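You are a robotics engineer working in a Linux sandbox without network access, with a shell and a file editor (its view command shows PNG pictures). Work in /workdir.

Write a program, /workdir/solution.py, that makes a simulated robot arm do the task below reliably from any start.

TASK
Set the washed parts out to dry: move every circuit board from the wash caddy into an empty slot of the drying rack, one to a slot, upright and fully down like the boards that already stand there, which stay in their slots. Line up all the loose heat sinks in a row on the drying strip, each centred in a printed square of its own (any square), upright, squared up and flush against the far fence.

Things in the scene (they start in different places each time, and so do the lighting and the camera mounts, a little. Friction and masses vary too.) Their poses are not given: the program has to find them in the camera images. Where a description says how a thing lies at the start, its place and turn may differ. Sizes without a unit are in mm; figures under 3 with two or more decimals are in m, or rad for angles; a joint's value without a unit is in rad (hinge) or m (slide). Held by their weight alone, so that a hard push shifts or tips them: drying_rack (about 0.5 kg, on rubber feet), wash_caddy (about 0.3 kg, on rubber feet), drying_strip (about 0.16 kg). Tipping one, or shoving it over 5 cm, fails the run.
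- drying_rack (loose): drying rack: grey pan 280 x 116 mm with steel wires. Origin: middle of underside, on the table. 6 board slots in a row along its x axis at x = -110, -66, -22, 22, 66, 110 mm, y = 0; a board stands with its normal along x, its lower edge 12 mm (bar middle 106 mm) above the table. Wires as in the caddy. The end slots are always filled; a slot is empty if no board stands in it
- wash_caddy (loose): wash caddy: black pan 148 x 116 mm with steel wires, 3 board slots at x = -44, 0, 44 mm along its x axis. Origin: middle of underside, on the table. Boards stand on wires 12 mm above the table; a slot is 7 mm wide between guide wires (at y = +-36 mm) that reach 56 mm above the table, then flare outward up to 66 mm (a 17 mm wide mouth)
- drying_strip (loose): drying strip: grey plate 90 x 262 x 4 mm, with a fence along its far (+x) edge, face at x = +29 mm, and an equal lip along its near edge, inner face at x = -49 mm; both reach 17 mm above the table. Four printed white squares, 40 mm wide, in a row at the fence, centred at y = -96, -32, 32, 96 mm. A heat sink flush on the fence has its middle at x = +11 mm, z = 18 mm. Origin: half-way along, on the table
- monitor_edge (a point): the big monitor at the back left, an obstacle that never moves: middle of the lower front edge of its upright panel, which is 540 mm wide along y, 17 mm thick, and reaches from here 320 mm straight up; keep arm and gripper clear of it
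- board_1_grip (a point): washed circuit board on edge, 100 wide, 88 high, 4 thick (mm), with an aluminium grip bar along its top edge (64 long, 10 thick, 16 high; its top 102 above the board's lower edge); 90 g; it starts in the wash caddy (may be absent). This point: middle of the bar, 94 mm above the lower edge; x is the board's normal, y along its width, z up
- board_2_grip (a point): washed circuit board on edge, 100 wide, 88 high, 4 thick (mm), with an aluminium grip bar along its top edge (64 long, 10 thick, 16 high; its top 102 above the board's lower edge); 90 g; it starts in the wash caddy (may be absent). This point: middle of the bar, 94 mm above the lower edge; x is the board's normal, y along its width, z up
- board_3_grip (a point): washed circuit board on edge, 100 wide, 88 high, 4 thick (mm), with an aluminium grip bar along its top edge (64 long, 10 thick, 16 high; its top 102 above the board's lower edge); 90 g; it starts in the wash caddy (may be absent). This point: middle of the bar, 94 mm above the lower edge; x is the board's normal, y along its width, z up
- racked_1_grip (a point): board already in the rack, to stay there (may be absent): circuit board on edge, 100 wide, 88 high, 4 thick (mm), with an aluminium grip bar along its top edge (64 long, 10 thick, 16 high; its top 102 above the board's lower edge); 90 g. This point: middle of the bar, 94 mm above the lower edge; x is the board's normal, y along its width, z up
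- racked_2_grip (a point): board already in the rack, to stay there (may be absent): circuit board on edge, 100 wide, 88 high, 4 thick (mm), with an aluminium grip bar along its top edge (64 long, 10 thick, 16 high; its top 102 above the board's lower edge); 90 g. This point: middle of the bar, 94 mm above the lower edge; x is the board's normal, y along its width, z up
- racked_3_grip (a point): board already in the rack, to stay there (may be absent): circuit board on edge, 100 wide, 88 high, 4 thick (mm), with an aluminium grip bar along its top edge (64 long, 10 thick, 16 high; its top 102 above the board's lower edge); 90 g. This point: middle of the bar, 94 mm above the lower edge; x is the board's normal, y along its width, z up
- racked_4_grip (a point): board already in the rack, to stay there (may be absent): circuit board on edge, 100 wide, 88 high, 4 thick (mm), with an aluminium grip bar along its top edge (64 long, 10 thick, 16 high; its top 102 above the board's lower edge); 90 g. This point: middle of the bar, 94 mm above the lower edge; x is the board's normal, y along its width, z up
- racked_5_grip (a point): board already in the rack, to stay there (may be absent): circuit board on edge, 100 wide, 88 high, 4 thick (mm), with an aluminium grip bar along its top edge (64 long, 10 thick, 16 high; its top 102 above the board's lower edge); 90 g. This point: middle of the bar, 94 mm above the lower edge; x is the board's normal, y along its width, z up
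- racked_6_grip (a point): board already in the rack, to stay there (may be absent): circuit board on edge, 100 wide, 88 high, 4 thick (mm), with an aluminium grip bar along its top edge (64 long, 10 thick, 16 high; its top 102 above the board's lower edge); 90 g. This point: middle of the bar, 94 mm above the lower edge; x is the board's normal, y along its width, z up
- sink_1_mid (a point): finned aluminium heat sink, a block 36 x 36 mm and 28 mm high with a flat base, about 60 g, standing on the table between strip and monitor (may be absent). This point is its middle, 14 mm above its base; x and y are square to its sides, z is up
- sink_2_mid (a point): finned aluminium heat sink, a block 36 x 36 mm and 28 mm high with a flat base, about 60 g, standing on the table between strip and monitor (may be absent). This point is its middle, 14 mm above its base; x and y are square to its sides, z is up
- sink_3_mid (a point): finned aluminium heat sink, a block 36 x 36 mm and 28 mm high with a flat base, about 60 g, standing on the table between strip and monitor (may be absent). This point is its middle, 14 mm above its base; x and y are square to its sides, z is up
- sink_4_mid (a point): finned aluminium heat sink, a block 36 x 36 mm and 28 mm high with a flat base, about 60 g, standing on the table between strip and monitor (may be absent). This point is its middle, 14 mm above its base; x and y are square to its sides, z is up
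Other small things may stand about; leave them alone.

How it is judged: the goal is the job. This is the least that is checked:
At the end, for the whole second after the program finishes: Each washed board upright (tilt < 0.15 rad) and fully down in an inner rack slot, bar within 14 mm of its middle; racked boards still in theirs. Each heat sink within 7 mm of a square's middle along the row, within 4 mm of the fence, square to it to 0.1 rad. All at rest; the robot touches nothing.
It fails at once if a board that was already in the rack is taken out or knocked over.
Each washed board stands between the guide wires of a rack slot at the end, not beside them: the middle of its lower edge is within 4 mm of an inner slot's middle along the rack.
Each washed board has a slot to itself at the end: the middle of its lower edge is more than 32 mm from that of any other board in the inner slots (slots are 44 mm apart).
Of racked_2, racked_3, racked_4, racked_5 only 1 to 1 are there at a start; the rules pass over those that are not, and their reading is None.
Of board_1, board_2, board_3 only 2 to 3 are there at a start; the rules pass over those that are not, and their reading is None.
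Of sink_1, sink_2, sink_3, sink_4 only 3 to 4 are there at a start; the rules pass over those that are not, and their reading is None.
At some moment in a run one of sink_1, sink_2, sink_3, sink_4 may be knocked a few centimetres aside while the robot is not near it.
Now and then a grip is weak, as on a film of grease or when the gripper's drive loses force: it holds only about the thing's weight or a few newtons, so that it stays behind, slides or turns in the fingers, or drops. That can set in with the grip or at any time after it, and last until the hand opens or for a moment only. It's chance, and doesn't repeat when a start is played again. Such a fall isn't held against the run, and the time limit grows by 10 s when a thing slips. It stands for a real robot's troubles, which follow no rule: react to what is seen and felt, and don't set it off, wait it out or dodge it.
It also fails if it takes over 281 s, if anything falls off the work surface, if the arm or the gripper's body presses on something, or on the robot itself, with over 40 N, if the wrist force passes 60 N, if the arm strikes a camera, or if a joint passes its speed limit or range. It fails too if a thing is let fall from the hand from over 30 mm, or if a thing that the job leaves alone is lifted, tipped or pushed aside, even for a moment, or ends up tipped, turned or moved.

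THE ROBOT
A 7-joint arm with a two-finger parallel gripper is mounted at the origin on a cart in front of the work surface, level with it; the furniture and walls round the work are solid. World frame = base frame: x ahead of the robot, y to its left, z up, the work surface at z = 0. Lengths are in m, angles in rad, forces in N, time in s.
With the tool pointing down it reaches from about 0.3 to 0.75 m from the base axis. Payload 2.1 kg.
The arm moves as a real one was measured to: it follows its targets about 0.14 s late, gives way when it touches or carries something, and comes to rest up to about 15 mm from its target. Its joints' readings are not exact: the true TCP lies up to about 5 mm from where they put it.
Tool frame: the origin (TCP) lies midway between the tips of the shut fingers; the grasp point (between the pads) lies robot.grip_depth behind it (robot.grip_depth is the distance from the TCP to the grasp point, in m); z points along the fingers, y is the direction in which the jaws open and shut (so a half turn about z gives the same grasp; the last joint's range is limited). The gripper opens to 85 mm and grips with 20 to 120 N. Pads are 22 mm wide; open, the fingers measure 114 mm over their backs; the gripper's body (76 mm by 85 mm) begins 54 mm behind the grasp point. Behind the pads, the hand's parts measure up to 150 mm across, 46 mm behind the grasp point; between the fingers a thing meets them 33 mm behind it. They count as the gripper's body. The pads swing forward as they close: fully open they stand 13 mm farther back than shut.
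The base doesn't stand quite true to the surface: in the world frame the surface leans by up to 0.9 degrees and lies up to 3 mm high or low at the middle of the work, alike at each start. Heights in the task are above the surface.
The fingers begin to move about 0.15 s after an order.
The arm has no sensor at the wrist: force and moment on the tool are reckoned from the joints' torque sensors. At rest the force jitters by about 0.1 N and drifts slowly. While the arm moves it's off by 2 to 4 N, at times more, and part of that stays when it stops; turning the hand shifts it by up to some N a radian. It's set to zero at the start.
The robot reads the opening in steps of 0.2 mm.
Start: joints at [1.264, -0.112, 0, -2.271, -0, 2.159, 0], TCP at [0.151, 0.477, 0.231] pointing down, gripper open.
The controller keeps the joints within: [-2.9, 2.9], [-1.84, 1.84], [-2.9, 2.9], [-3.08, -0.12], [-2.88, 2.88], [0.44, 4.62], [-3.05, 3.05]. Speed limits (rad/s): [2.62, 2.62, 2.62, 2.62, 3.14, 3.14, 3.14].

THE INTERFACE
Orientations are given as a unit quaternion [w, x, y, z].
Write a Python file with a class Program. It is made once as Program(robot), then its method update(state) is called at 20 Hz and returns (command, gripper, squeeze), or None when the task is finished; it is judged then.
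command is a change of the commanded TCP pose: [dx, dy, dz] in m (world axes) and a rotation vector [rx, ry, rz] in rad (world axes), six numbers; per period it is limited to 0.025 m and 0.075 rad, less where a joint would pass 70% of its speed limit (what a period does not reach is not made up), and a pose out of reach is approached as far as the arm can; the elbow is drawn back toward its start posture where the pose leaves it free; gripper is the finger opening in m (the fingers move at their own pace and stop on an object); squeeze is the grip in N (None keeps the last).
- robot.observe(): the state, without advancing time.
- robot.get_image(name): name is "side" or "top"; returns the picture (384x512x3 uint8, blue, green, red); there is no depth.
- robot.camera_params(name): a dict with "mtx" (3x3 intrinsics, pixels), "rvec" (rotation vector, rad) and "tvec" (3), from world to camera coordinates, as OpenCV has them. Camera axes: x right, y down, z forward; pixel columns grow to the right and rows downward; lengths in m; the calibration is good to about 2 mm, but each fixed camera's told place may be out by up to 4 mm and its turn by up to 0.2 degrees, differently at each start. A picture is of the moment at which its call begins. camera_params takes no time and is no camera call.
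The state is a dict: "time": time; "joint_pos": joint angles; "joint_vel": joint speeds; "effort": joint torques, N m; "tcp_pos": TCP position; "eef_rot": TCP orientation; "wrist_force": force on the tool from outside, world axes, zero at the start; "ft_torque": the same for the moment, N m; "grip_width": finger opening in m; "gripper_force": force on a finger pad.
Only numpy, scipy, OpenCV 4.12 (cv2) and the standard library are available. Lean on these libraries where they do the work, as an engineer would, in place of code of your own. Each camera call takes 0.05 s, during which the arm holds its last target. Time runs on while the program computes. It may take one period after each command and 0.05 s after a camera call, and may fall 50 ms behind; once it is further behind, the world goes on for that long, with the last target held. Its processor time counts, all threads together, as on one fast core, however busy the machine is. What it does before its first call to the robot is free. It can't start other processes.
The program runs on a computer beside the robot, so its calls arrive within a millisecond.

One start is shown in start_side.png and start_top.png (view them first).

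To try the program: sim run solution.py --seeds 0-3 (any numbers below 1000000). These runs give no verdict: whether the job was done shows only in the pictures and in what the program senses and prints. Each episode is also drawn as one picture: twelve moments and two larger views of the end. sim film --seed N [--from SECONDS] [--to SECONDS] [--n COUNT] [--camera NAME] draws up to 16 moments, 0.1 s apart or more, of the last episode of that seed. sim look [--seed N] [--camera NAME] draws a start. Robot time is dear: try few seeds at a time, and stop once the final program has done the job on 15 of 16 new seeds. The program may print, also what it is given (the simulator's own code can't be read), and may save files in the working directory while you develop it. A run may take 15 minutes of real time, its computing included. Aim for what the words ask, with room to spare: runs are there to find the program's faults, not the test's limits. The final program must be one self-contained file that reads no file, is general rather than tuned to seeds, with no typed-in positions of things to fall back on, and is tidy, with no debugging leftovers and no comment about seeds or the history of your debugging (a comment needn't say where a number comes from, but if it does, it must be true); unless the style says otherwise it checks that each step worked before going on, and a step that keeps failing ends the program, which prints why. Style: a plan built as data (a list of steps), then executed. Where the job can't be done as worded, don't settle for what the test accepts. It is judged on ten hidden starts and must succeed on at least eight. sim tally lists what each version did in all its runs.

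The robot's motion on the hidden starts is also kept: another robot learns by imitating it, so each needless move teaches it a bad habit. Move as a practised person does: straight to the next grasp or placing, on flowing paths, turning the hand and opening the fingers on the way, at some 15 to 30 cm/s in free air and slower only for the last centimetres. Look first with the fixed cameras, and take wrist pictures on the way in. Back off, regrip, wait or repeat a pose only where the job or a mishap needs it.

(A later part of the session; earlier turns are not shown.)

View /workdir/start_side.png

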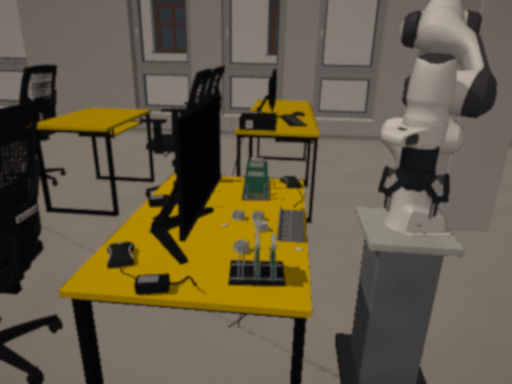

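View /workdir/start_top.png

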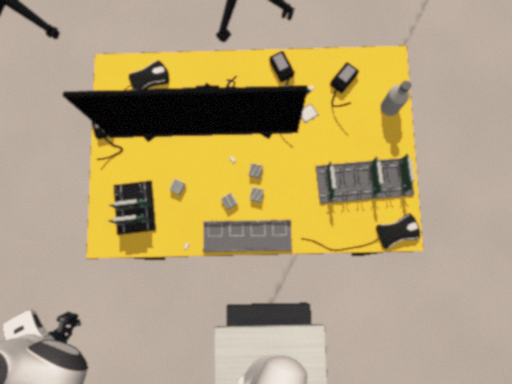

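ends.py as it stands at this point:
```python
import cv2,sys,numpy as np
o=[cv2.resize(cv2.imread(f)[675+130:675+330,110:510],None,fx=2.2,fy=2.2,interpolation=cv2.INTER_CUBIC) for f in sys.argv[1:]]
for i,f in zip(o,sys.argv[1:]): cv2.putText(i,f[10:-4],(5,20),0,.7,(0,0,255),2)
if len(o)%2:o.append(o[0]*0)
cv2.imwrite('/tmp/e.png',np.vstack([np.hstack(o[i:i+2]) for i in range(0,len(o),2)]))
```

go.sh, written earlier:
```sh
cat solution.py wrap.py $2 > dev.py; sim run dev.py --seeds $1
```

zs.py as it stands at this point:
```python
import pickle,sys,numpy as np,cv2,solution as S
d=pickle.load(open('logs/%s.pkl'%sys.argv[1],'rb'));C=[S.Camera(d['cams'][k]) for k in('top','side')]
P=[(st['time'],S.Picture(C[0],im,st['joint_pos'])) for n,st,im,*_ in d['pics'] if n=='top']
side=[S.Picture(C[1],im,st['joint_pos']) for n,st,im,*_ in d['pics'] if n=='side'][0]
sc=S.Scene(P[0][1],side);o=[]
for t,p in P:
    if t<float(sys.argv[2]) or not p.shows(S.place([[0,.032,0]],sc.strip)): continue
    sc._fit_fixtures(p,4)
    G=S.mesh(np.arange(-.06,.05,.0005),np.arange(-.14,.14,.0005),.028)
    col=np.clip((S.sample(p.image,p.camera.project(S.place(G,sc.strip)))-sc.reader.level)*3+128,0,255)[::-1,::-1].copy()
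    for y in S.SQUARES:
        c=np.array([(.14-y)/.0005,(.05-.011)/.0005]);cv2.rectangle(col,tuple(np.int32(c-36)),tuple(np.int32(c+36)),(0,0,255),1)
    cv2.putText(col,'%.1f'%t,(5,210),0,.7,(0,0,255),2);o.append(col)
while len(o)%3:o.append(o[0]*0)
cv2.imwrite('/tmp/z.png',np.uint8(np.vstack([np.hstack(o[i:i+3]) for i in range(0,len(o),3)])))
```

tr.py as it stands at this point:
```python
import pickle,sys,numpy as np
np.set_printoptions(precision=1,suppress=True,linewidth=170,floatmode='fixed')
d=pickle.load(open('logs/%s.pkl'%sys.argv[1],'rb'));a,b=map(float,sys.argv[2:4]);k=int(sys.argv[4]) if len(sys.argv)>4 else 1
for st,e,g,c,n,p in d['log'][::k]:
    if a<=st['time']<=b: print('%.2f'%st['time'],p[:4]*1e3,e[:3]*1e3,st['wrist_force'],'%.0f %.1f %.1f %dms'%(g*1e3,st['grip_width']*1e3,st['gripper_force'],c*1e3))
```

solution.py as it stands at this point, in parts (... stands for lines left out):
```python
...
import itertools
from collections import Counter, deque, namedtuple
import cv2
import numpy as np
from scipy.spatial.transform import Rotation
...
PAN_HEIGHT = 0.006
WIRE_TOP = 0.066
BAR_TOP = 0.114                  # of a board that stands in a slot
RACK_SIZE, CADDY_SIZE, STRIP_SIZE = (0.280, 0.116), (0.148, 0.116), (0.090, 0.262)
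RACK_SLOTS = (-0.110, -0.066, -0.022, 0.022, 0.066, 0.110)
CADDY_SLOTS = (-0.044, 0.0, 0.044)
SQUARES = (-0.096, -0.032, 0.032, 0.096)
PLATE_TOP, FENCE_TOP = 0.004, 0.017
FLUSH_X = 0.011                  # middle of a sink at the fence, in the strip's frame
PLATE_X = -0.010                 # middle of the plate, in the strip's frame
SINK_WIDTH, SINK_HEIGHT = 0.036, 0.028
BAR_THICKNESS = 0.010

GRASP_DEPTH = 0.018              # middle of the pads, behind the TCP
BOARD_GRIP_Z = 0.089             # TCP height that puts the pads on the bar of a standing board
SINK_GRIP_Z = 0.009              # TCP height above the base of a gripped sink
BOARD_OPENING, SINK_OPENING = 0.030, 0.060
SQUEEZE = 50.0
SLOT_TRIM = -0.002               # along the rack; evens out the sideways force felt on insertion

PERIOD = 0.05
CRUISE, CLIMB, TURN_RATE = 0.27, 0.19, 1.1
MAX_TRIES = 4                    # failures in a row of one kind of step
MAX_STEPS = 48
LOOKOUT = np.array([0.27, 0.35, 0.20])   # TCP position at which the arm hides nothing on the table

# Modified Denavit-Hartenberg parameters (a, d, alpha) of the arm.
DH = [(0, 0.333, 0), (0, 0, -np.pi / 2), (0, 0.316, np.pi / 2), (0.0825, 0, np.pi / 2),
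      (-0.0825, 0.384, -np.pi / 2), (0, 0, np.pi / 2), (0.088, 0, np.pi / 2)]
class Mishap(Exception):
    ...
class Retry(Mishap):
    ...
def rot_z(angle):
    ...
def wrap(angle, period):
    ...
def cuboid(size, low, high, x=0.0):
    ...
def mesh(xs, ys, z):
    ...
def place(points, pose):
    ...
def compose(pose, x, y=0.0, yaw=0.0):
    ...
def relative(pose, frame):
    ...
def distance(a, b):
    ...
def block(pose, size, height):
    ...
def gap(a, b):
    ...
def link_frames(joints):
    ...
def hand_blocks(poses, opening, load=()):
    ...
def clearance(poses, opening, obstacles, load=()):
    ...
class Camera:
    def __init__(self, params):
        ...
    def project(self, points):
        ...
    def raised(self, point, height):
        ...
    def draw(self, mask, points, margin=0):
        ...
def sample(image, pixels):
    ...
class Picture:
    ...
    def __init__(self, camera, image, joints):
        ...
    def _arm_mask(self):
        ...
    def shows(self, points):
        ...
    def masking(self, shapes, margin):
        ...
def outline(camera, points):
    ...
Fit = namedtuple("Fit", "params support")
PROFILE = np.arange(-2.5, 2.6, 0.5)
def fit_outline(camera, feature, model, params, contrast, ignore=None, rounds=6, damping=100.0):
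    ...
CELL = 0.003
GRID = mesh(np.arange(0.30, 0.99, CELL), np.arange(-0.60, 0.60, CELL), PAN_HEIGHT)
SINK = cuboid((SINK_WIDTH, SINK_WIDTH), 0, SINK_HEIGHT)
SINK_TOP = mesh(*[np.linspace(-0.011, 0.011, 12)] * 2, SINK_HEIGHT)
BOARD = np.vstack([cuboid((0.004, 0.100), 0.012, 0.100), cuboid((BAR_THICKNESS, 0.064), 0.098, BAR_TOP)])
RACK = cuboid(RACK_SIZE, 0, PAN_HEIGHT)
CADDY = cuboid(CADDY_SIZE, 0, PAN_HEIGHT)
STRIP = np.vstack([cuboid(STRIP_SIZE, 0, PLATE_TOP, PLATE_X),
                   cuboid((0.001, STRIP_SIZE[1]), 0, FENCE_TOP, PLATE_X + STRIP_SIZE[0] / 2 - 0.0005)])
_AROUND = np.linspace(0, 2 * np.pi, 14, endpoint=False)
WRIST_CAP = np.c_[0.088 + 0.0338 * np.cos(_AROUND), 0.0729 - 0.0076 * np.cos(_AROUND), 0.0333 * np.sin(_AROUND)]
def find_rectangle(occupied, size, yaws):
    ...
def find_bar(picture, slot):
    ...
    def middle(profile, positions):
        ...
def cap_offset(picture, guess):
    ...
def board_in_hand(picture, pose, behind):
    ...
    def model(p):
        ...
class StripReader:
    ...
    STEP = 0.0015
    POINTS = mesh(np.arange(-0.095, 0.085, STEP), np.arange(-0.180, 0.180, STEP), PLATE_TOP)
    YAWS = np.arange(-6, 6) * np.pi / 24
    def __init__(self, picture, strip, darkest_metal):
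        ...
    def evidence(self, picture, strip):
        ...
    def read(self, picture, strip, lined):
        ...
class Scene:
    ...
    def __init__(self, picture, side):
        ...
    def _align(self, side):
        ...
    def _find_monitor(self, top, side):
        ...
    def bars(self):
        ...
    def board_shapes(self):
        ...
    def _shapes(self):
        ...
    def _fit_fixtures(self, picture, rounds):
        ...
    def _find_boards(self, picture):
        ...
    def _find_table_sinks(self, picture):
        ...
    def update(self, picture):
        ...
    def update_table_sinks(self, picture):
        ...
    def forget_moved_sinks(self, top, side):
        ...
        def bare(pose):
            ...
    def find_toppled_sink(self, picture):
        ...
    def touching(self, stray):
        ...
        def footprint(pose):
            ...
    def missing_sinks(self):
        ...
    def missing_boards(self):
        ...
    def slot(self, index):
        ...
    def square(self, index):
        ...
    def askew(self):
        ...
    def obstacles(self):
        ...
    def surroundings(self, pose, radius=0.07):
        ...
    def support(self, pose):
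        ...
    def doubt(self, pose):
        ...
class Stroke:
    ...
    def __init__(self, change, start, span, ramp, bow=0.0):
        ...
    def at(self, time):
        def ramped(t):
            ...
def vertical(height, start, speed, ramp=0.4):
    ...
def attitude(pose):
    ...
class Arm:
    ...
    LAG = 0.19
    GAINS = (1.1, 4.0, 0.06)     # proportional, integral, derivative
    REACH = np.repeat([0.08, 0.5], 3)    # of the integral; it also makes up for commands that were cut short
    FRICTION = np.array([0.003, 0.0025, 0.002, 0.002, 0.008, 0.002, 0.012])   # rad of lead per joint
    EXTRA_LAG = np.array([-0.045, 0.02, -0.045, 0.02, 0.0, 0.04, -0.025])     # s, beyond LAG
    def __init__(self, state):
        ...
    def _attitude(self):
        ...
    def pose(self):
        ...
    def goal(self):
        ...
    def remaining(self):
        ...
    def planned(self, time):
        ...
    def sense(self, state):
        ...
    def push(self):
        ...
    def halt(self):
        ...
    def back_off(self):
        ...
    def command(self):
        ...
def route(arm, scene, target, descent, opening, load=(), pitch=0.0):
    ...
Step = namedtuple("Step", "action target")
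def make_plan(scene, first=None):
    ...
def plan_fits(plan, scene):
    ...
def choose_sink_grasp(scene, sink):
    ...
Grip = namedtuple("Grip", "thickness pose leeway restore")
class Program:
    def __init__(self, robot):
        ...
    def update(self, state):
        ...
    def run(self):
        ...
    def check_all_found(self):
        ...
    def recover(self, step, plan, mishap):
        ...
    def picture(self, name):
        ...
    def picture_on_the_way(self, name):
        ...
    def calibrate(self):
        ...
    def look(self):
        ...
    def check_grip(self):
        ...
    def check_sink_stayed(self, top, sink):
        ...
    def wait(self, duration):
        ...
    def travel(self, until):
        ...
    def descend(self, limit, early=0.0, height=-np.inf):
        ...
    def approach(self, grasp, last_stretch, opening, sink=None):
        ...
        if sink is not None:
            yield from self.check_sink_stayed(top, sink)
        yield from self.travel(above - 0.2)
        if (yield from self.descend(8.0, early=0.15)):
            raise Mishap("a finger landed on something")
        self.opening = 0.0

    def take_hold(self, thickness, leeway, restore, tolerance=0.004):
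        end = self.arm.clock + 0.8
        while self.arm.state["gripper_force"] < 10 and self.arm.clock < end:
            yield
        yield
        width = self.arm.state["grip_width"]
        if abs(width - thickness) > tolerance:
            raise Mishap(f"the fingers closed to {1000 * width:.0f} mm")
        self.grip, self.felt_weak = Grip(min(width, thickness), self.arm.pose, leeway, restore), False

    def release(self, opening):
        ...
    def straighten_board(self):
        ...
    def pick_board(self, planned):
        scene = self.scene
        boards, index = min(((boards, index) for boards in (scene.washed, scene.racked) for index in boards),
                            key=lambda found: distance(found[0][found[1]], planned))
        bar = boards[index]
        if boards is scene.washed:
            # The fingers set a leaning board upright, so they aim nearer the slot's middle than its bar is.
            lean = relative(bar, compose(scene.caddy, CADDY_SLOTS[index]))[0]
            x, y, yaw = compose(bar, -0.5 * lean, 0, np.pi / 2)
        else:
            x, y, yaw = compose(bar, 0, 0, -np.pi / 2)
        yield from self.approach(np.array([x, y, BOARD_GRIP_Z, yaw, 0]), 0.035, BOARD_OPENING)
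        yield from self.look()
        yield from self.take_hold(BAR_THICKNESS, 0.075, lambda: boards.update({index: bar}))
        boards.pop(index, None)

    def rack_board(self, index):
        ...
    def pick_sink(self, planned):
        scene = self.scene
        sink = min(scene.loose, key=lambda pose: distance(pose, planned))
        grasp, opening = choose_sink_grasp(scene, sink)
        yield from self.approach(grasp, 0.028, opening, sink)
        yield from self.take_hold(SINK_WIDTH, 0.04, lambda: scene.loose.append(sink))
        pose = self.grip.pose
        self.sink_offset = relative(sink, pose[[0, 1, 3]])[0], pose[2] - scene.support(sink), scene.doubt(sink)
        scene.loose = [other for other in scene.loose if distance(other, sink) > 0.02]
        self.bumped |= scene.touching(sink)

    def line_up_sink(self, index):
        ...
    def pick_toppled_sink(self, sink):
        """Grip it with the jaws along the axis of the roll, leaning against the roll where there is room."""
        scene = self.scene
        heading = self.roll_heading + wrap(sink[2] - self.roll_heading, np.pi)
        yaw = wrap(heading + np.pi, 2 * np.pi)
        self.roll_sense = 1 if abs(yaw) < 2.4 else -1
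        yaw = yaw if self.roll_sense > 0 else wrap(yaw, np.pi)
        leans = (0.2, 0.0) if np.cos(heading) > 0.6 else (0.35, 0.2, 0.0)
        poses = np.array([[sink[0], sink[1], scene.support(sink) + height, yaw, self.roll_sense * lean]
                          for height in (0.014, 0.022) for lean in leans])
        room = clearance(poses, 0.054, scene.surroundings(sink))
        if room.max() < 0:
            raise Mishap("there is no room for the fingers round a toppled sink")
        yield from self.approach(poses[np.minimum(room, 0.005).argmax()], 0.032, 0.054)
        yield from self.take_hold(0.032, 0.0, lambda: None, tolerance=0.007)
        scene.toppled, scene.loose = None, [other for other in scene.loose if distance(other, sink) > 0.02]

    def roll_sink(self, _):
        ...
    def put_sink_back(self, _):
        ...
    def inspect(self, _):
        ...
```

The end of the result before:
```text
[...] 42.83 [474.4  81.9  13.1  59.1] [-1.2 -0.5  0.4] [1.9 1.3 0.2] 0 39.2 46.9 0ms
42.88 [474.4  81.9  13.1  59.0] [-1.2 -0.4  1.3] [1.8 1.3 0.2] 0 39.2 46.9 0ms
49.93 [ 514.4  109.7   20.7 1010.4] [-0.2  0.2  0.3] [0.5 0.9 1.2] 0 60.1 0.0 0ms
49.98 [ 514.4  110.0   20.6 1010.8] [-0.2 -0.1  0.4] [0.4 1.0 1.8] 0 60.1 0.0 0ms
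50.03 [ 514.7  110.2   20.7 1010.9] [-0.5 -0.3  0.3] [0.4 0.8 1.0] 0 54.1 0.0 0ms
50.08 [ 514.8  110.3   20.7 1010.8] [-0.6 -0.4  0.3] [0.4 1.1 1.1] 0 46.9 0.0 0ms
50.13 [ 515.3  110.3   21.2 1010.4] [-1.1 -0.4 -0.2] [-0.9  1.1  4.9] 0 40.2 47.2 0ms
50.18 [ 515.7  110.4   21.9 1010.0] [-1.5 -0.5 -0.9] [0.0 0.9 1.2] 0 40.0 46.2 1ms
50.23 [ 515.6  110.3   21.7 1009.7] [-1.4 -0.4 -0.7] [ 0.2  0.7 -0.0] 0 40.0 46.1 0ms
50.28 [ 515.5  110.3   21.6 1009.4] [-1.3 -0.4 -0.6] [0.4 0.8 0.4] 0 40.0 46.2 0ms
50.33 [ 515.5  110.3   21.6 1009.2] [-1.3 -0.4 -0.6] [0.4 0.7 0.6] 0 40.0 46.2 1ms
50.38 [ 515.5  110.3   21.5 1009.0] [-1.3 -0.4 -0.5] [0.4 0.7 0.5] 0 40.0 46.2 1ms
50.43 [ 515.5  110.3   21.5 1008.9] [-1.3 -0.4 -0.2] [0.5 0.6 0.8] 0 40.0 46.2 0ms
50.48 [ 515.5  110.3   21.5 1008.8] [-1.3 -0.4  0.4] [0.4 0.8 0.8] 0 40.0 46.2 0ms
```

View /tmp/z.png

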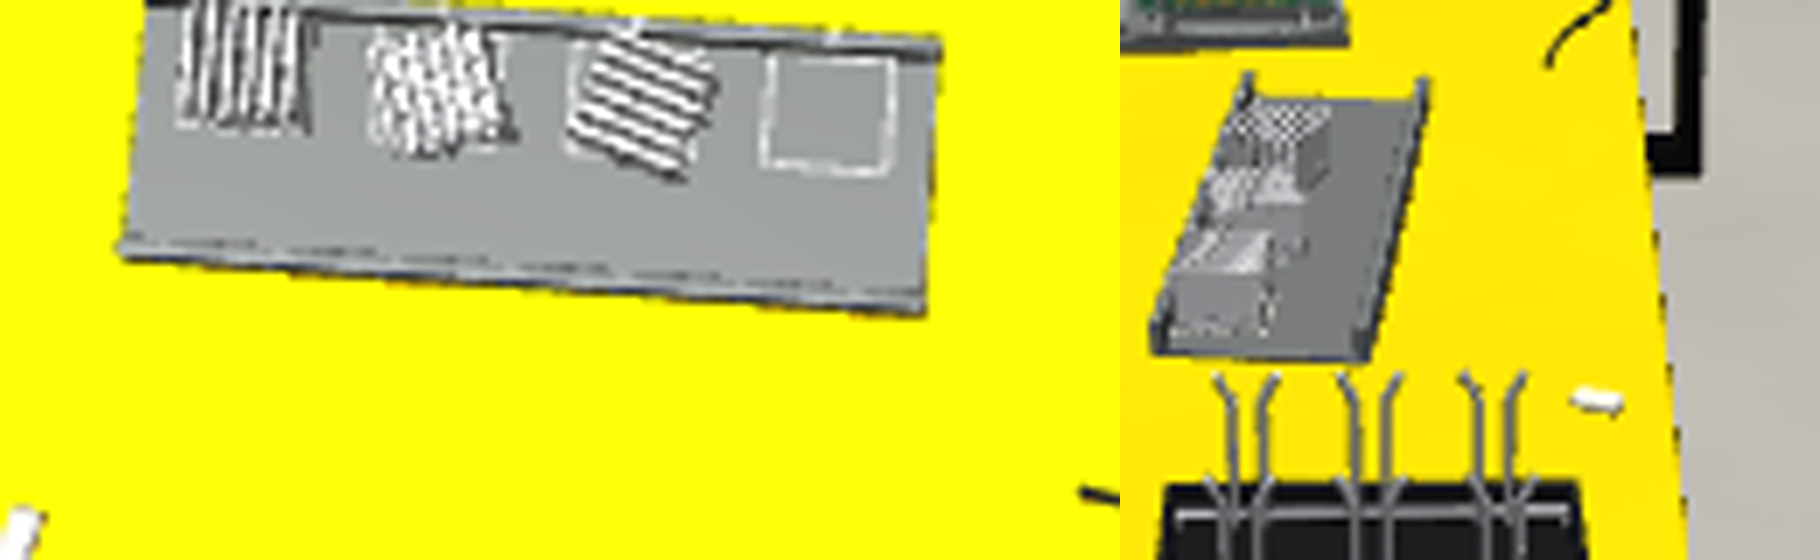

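```bash
cd /workdir && python3 - <<'E'
s=open('solution.py').read()
def rep(a,b):
    global s
    assert s.count(a)==1,a
    s=s.replace(a,b)
rep("""    def take_hold(self, thickness, leeway, restore, tolerance=0.004):
        end = self.arm.clock + 0.8
        while self.arm.state["gripper_force"] < 10 and self.arm.clock < end:
            yield
        yield
        width""","""    def close_fingers(self):
        self.opening, end = 0.0, self.arm.clock + 0.8
        while self.arm.state["gripper_force"] < 10 and self.arm.clock < end:
            yield
        yield

    def square_up(self, opening):
        \"\"\"Friction can hold a sink askew between the pads. The finger opening tells by how much,
        and a turn of the hand which way.\"\"\"
        arm, before = self.arm, np.inf
        sense = 1 if wrap(self.scene.strip[2] - arm.goal[3], np.pi / 2) > 0 else -1
        for _ in range(MAX_TRIES):
            width = arm.state["grip_width"] + arm.state["gripper_force"] / PAD_STIFFNESS
            skew = (width - SINK_WIDTH) / WIDTH_PER_SKEW
            if not 0.045 < skew < 0.75:
                return
            sense, before = sense if skew < before else -sense, skew
            self.opening = max(width + 0.004, min(width + 0.012, opening))
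            arm.strokes.append(Stroke([0, 0, 0, sense * min(skew, 0.4), 0], arm.clock + 0.05, 0.3, 0.2))
            yield from self.wait(arm.remaining - 0.15)
            yield from self.close_fingers()

    def take_hold(self, thickness, leeway, restore, below=0.004, above=0.004):
        width""")
rep("if abs(width - thickness) > tolerance:","if not -below < width - thickness < above:")
rep("""        yield from self.take_hold(BAR_THICKNESS,""","""        yield from self.close_fingers()
        self.take_hold(BAR_THICKNESS,""")
rep("""        yield from self.take_hold(SINK_WIDTH, 0.04, lambda: scene.loose.append(sink))""","""        yield from self.close_fingers()
        yield from self.square_up(opening)
        self.take_hold(SINK_WIDTH, 0.04, lambda: scene.loose.append(sink), above=0.0008)""")
rep("""        yield from self.take_hold(0.032, 0.0, lambda: None, tolerance=0.007)""","""        yield from self.close_fingers()
        self.take_hold(0.032, 0.0, lambda: None, below=0.007, above=0.007)""")
rep("""SQUEEZE = 50.0
""","""SQUEEZE = 50.0
PAD_STIFFNESS = 50e3             # N per m of finger opening
WIDTH_PER_SKEW = 0.018           # m of finger opening per rad by which a gripped sink is askew
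""")
rep("""        self.bumped |= scene.touching(sink)
""","")
rep("""        yield from self.approach(grasp, 0.028, opening, sink)
""","""        yield from self.approach(grasp, 0.028, opening, sink)
        self.bumped |= scene.touching(sink)
""")
open('solution.py','w').write(s)
E
cat >> mkdbg.py <<'E'
aft("/ WIDTH_PER_SKEW\n",'            print("  skew %.3f" % skew)\n')
open('dbg.py','w').write(s)
E
sh go.sh 115 | tee out.txt | grep -v square| cut -c1-150
cat > hook_skew.py <<'E'

_c=choose_sink_grasp;_k=[0.3,-0.3,0.1,-0.15]
def choose_sink_grasp(scene,sink):
    return _c(scene,sink+[0,0,_k.pop(0) if _k else 0])
E
sh go.sh 108 hook_skew.py | tee -a out.txt | grep -v square| cut -c1-150
cat > zz.py <<'E'
import cv2,sys,numpy as np
o=[cv2.resize(cv2.imread(f)[675+235:675+315,200:360],None,fx=3.75,fy=3.75,interpolation=cv2.INTER_CUBIC) for f in sys.argv[1:]]
for i,f in zip(o,sys.argv[1:]): cv2.putText(i,f[10:-4],(5,20),0,.7,(0,0,255),2)
while len(o)%3:o.append(o[0]*0)
cv2.imwrite('/tmp/z.png',np.vstack([np.hstack(o[i:i+3]) for i in range(0,len(o),3)]))
E
python3 zz.py $(grep -o "pics/film.*png" out.txt)
```

View /tmp/z.png

```text
seed 115: ran (60.84 s, 0.09 s of it while the program computed)
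  peaks (forces smoothed over 0.04 s; joint_speed as a share of its limit): {'wrist_N': 11.96, 'joint_speed': 0.58}
  printed:
    log 31420
    0.0 Step(action='pick_sink', target=array([0.585, 0.028, 0.11 ]))
      grasp [0.585 0.028 0.009 0.11  0.   ] 0.06 0.009
      skew 0.001
    3.9 Step(action='line_up_sink', target=1)
      sink down -1.603808507012694 [ 2.664  0.828 -5.034] False
    6.5 Step(action='pick_board', target=array([0.467, 0.372, 0.039]))
    9.8 Step(action='rack_board', target=1)
    15.2 Step(action='pick_sink', target=array([ 0.591,  0.165, -0.445]))
      grasp [ 0.591  0.165  0.009 -0.446  0.   ] 0.06 0.009
      skew -0.001
    18.9 Step(action='line_up_sink', target=2)
      sink down -0.879252053447941 [ 2.839 -0.224 -0.891] False
    21.7 Step(action='pick_board', target=array([0.424, 0.368, 0.039]))
    25.0 Step(action='rack_board', target=2)
    rack_board failed: the part slipped and stayed behind.
    26.0 Step(action='pick_board', target=array([0.424, 0.368, 0.039]))
    28.1 Step(action='rack_board', target=2)
    33.5 Step(action='pick_sink', target=array([ 0.528,  0.27 , -0.029]))
      grasp [ 0.528  0.27   0.009 -1.601  0.   ] 0.06 0.009
      skew -0.000
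    37.4 Step(action='line_up_sink', target=3)
      sink down -1.0141391295533062 [ 3.436 -0.672  5.833] False
    40.8 Step(action='inspect', target=None)
        stray 0.85896003 [-0.017  0.007] 0.1308996938995747
    42.9 Step(action='pick_sink', target=array([0.482, 0.082, 0.059]))
      grasp [0.473 0.081 0.013 0.059 0.   ] 0.06 0.006043777309082982
      skew 0.212
      skew 0.009
    46.5 Step(action='line_up_sink', target=1)
      sink down -0.3481318009143607 [ 6.153 -0.226  0.09 ] False
    49.0 Step(action='inspect', target=None)
        stray 0.6587591 [0.005 0.035] -0.2617993877991494
    51.4 Step(action='pick_sink', target=array([ 0.511,  0.108, -0.318]))
      grasp [0.511 0.108 0.021 1.253 0.   ] 0.06 0.009
      skew -0.021
    54.1 Step(action='line_up_sink', target=2)
      sink down -0.9051364176378209 [ 6.75   0.315 -8.55 ] False
    57.3 Step(action='inspect', target=None)
        stray 0.6006031 [-0.003  0.064] 0.0
    All boards are racked and all heat sinks lined up.
seed 115 drawn, picture: /workdir/pics/film_81_115.png
1 run
seed 108: ran (47.84 s, 0.09 s of it while the program computed)
  peaks (forces smoothed over 0.04 s; joint_speed as a share of its limit): {'wrist_N': 9.92, 'joint_speed': 0.42}
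  printed:
    log 22523
    0.0 Step(action='pick_sink', target=array([ 0.55 , -0.04 ,  0.254]))
      grasp [ 0.55  -0.04   0.009  0.554  0.   ] 0.06 0.009
      skew 0.284
      skew -0.000
    4.9 Step(action='line_up_sink', target=0)
      sink down -1.3076194478124878 [ 3.448  0.067 -1.887] False
    7.7 Step(action='pick_board', target=array([0.547, 0.332, 0.082]))
    11.0 Step(action='rack_board', target=2)
    16.0 Step(action='pick_sink', target=array([ 0.577,  0.054, -0.343]))
      grasp [ 0.577  0.054  0.009 -0.642  0.   ] 0.06 0.009
      skew 0.269
      skew -0.001
    20.0 Step(action='line_up_sink', target=1)
      sink down -0.5111655192168232 [ 3.166 -0.492  3.999] False
    22.8 Step(action='pick_board', target=array([0.504, 0.329, 0.082]))
    26.0 Step(action='rack_board', target=3)
    30.9 Step(action='pick_sink', target=array([ 0.511,  0.105, -0.102]))
      grasp [ 0.511  0.105  0.009 -0.001  0.   ] 0.052 0.009
      skew 0.057
      skew 0.118
      skew -0.001
    35.9 Step(action='line_up_sink', target=2)
      sink down -0.5015634761229744 [ 3.202  0.49  -2.406] False
    38.5 Step(action='pick_sink', target=array([ 0.532,  0.174, -0.372]))
      grasp [ 0.532  0.174  0.009 -0.522  0.   ] 0.06 0.009
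      skew 0.077
      skew 0.018
    42.0 Step(action='line_up_sink', target=3)
      sink down -0.6305679616948924 [ 3.146 -0.245 -0.89 ] False
    44.6 Step(action='inspect', target=None)
    All boards are racked and all heat sinks lined up.
seed 108 drawn, picture: /workdir/pics/film_82_108.png
1 run
```

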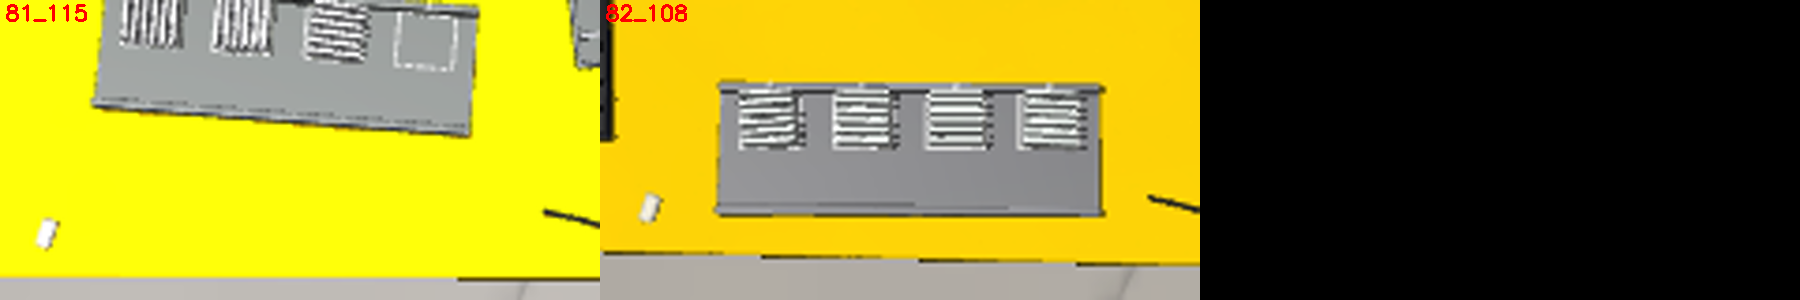

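```bash
cd /workdir && python3 - <<'E'
import pickle,numpy as np,solution as S
for f in('31420','22523'):
    d=pickle.load(open('logs/%s.pkl'%f,'rb'));C=[S.Camera(d['cams'][k]) for k in('top','side')]
    P=[S.Picture(C[0],im,st['joint_pos']) for n,st,im,*_ in d['pics'] if n=='top']
    sc=S.Scene(P[0],S.Picture(C[1],d['pics'][1][2],d['pics'][0][1]['joint_pos']));a=sc.strip.copy()
    for p in P: sc._fit_fixtures(p,4)
    print(S.relative(sc.strip,a))
E
awk 'length>120{print NR}' solution.py; grep -n "print(" solution.py; sed -n 1,8p solution.py; sed -i 's/675+235:675+315,200:360/675+220:675+320,190:350/' zz.py
sim run solution.py --seeds 200-207 | tee out.txt | grep -v drawn; python3 ends.py $(grep -o "pics/film.*png" out.txt); python3 zz.py $(grep -o "pics/film.*png" out.txt)
```

View /tmp/e.png

View /tmp/z.png

```text
[ 0.0222571   0.00107055 -0.00083766]
[0.01146129 0.00042565 0.00659054]
601:        def footprint(pose):
603:        return {index for index in self.lined if gap(footprint(stray), footprint(self.square(index))) < 0.003}
916:            print(f"Stopped: {mishap}.")
939:                print("All boards are racked and all heat sinks lined up.")
951:        print(f"{step.action} failed: {mishap}.")
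"""Set washed circuit boards into the drying rack and line up heat sinks on the drying strip.

The scene is measured, mainly in the top camera's picture, by fitting the outlines of the known shapes.
A plan (a list of steps) is built from it and executed, and rebuilt when a look shows a change.
All poses are in the top camera's version of the world; the dark cap on the robot's wrist,
seen in the same pictures, ties the arm's readings to it.
"""
import itertools
seed 200: ran (45.24 s, 0.09 s of it while the program computed)
  peaks (forces smoothed over 0.04 s; joint_speed as a share of its limit): {'wrist_N': 8.29, 'joint_speed': 0.49}
  printed:
    All boards are racked and all heat sinks lined up.
seed 201: ran (54.15 s, 0.1 s of it while the program computed)
  peaks (forces smoothed over 0.04 s; joint_speed as a share of its limit): {'wrist_N': 9.76, 'joint_speed': 0.35}
  printed:
    All boards are racked and all heat sinks lined up.
seed 202: ran (47.15 s, 0.1 s of it while the program computed)
  peaks (forces smoothed over 0.04 s; joint_speed as a share of its limit): {'wrist_N': 10.98, 'joint_speed': 0.53}
  printed:
    All boards are racked and all heat sinks lined up.
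seed 203: ran (40.44 s, 0.09 s of it while the program computed)
  peaks (forces smoothed over 0.04 s; joint_speed as a share of its limit): {'wrist_N': 9.27, 'joint_speed': 0.33}
  printed:
    All boards are racked and all heat sinks lined up.
seed 204: ran (42.96 s, 0.11 s of it while the program computed)
  peaks (forces smoothed over 0.04 s; joint_speed as a share of its limit): {'wrist_N': 8.73, 'joint_speed': 0.37}
  printed:
    rack_board failed: the part slipped and stayed behind.
    pick_sink failed: there is no room for the fingers round a sink.
    pick_sink failed: there is no room for the fingers round a sink.
    pick_sink failed: there is no room for the fingers round a sink.
    pick_sink failed: there is no room for the fingers round a sink.
    Stopped: pick_sink keeps failing: there is no room for the fingers round a sink.
seed 205: ran (54.5 s, 0.1 s of it while the program computed)
  peaks (forces smoothed over 0.04 s; joint_speed as a share of its limit): {'wrist_N': 11.71, 'joint_speed': 0.51}
  printed:
    All boards are racked and all heat sinks lined up.
seed 206: ran (49.44 s, 0.09 s of it while the program computed)
  peaks (forces smoothed over 0.04 s; joint_speed as a share of its limit): {'wrist_N': 17.12, 'joint_speed': 0.42}
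  printed:
    line_up_sink failed: the hand met something on its way.
    All boards are racked and all heat sinks lined up.
seed 207: ran (61.28 s, 0.08 s of it while the program computed)
  peaks (forces smoothed over 0.04 s; joint_speed as a share of its limit): {'wrist_N': 12.45, 'joint_speed': 0.47}
  printed:
    line_up_sink failed: the part slipped and stayed behind.
    All boards are racked and all heat sinks lined up.
8 run
```

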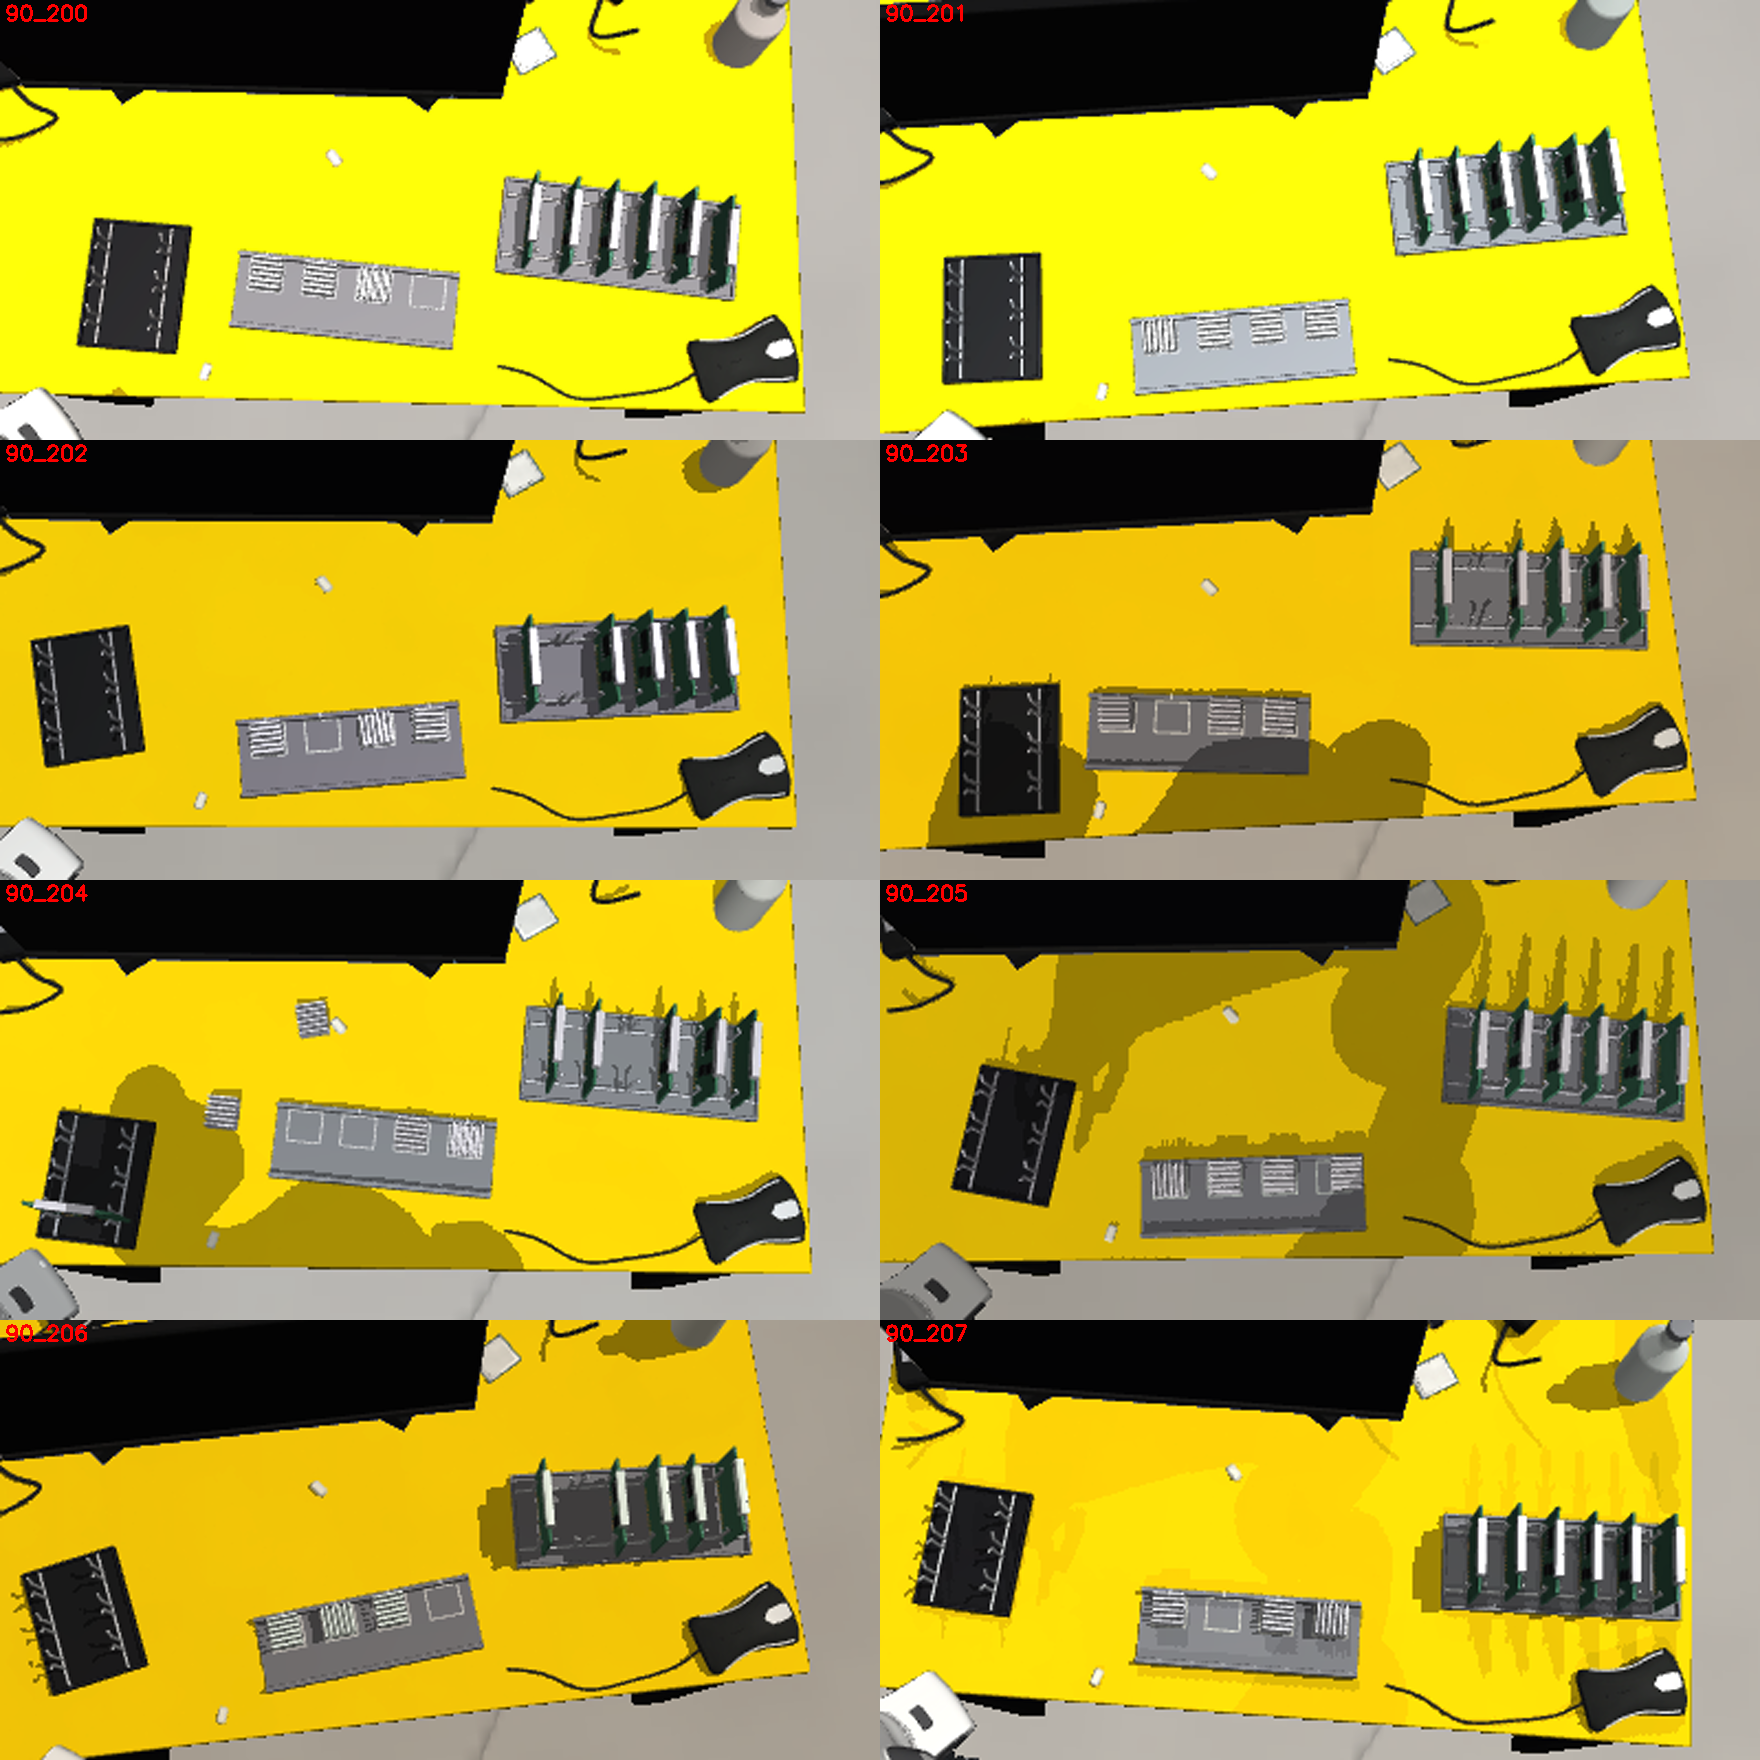

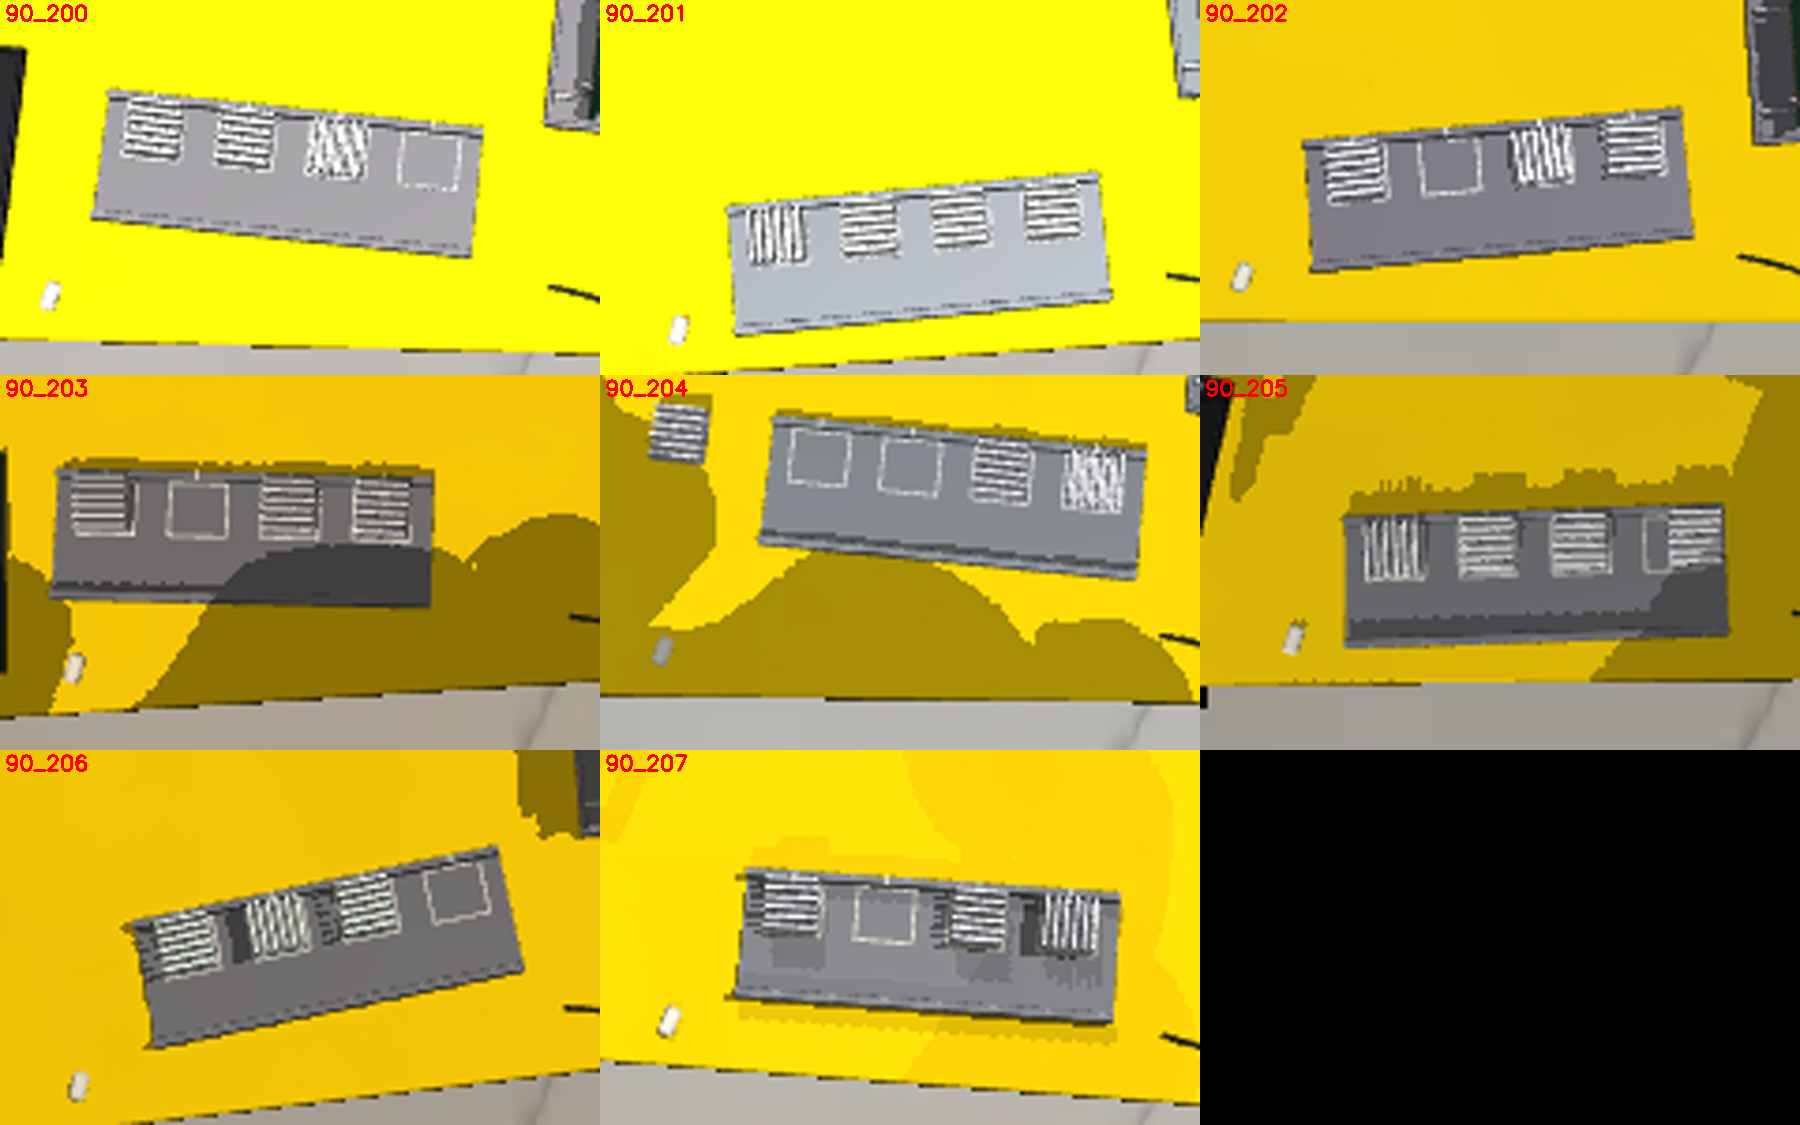

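```bash
cd /workdir && sh go.sh 204-205 | tee out.txt | cut -c1-150; sim film --seed 206 --n 16 --camera top
```

```text
seed 204: ran (39.83 s, 0.08 s of it while the program computed)
  peaks (forces smoothed over 0.04 s; joint_speed as a share of its limit): {'wrist_N': 8.63, 'joint_speed': 0.37}
  printed:
    log 07222
    0.0 Step(action='pick_sink', target=array([ 0.609, -0.017, -0.073]))
      grasp [ 0.609 -0.017  0.009 -1.644  0.   ] 0.06 0.009
      skew 0.000
    4.2 Step(action='line_up_sink', target=0)
      sink down -1.374928952613208 [ 2.416 -0.743  3.452] False
        square 0 0.0 0.0 True
    7.7 Step(action='pick_board', target=array([ 0.502,  0.376, -0.105]))
        square 0 0.95 0.97 False
    11.1 Step(action='rack_board', target=1)
        square 0 0.16 0.16 True
    16.6 Step(action='pick_sink', target=array([0.591, 0.063, 0.284]))
      grasp [0.591 0.063 0.009 0.289 0.   ] 0.06 0.008437500535400742
      skew -0.001
    19.9 Step(action='line_up_sink', target=1)
      sink down -0.6255550908555486 [ 2.658  0.997 -2.223] False
        square 0 0.0 0.0 True
        square 1 0.0 0.0 True
    22.7 Step(action='pick_board', target=array([ 0.458,  0.377, -0.105]))
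        square 0 0.95 0.98 False
        square 1 0.02 0.02 True
    26.0 Step(action='rack_board', target=2)
        square 0 0.16 0.16 True
        square 1 0.48 0.48 True
    31.3 Step(action='pick_sink', target=array([0.654, 0.127, 0.168]))
      grasp [ 0.654  0.127  0.013  0.168 -0.4  ] 0.06 -0.0048516258958356635
    pick_sink failed: there is no room for the fingers round a sink.
    31.7 Step(action='inspect', target=None)
        square 0 0.95 0.98 False
        square 1 0.72 0.72 False
    35.2 Step(action='pick_sink', target=array([0.654, 0.127, 0.166]))
      grasp [ 0.654  0.127  0.013  0.166 -0.4  ] 0.06 -0.004868865625667312
    pick_sink failed: there is no room for the fingers round a sink.
    35.6 Step(action='inspect', target=None)
        square 0 0.95 0.97 False
        square 1 0.72 0.72 False
    36.6 Step(action='pick_sink', target=array([0.654, 0.127, 0.165]))
      grasp [ 0.654  0.127  0.013  0.165 -0.4  ] 0.06 -0.004848970263722687
    pick_sink failed: there is no room for the fingers round a sink.
    37.1 Step(action='inspect', target=None)
        square 0 0.95 0.97 False
        square 1 0.71 0.71 False
    38.1 Step(action='pick_sink', target=array([0.654, 0.127, 0.168]))
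      grasp [ 0.654  0.127  0.013  0.168 -0.4  ] 0.06 -0.004855348120666066
    pick_sink failed: there is no room for the fingers round a sink.
    Stopped: pick_sink keeps failing: there is no room for the fingers round a sink.
seed 205: ran (54.15 s, 0.1 s of it while the program computed)
  peaks (forces smoothed over 0.04 s; joint_speed as a share of its limit): {'wrist_N': 11.93, 'joint_speed': 0.49}
  printed:
    log 38387
    0.0 Step(action='pick_sink', target=array([ 0.562, -0.048,  0.068]))
      grasp [ 0.562 -0.048  0.009  0.068  0.   ] 0.06 0.009
      skew 0.000
    4.0 Step(action='line_up_sink', target=0)
      sink down -1.5249045231883438 [ 2.988  0.111 -0.512] False
        square 0 0.0 0.0 True
    6.8 Step(action='pick_board', target=array([ 0.542,  0.341, -0.194]))
        square 0 0.54 0.54 False
    10.0 Step(action='rack_board', target=1)
        square 0 0.43 0.61 False
    15.5 Step(action='pick_sink', target=array([0.53 , 0.029, 0.381]))
      grasp [0.53  0.029 0.009 0.382 0.   ] 0.06 0.009
      skew -0.000
    18.9 Step(action='line_up_sink', target=1)
      sink down -0.5760632306968383 [ 2.994  0.608 -4.514] False
        square 0 0.09 0.2 True
        square 1 0.0 0.0 True
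    21.4 Step(action='pick_board', target=array([ 0.5  ,  0.35 , -0.194]))
        square 0 0.36 0.55 False
        square 1 0.95 0.98 False
    24.4 Step(action='rack_board', target=3)
        square 0 0.36 0.54 False
        square 1 0.94 0.95 False
    29.5 Step(action='pick_sink', target=array([ 0.533,  0.117, -0.273]))
      grasp [ 0.533  0.117  0.009 -0.272  0.   ] 0.06 0.009
      skew -0.000
    32.9 Step(action='line_up_sink', target=2)
      sink down -0.6879411255110781 [ 2.712  0.486 -0.317] False
        square 0 0.42 0.6 False
        square 1 0.18 0.2 True
        square 2 0.0 0.0 True
    35.6 Step(action='pick_board', target=array([ 0.458,  0.366, -0.194]))
        square 0 0.41 0.6 False
        square 1 0.94 0.98 False
        square 2 0.95 0.98 False
    38.5 Step(action='rack_board', target=4)
        square 0 0.42 0.61 False
        square 1 0.94 0.96 False
        square 2 0.95 0.98 False
    43.8 Step(action='pick_sink', target=array([0.499, 0.244, 0.038]))
      grasp [ 0.499  0.244  0.009 -1.527  0.   ] 0.06 0.009
      skew -0.002
    47.4 Step(action='line_up_sink', target=3)
      sink down -0.7894369655095725 [ 3.087 -0.038  2.557] False
        square 0 0.42 0.6 False
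        square 1 0.95 0.98 False
        square 2 0.25 0.26 True
        square 3 0.0 0.0 True
    51.0 Step(action='inspect', target=None)
        square 0 0.63 0.83 False
        square 1 0.95 0.97 False
        square 2 0.95 0.97 False
        square 3 0.94 0.97 False
    All boards are racked and all heat sinks lined up.
seed 204 drawn, picture: /workdir/pics/film_92_204.png
seed 205 drawn, picture: /workdir/pics/film_92_205.png
2 run
picture: /workdir/pics/part_7_206.png
```

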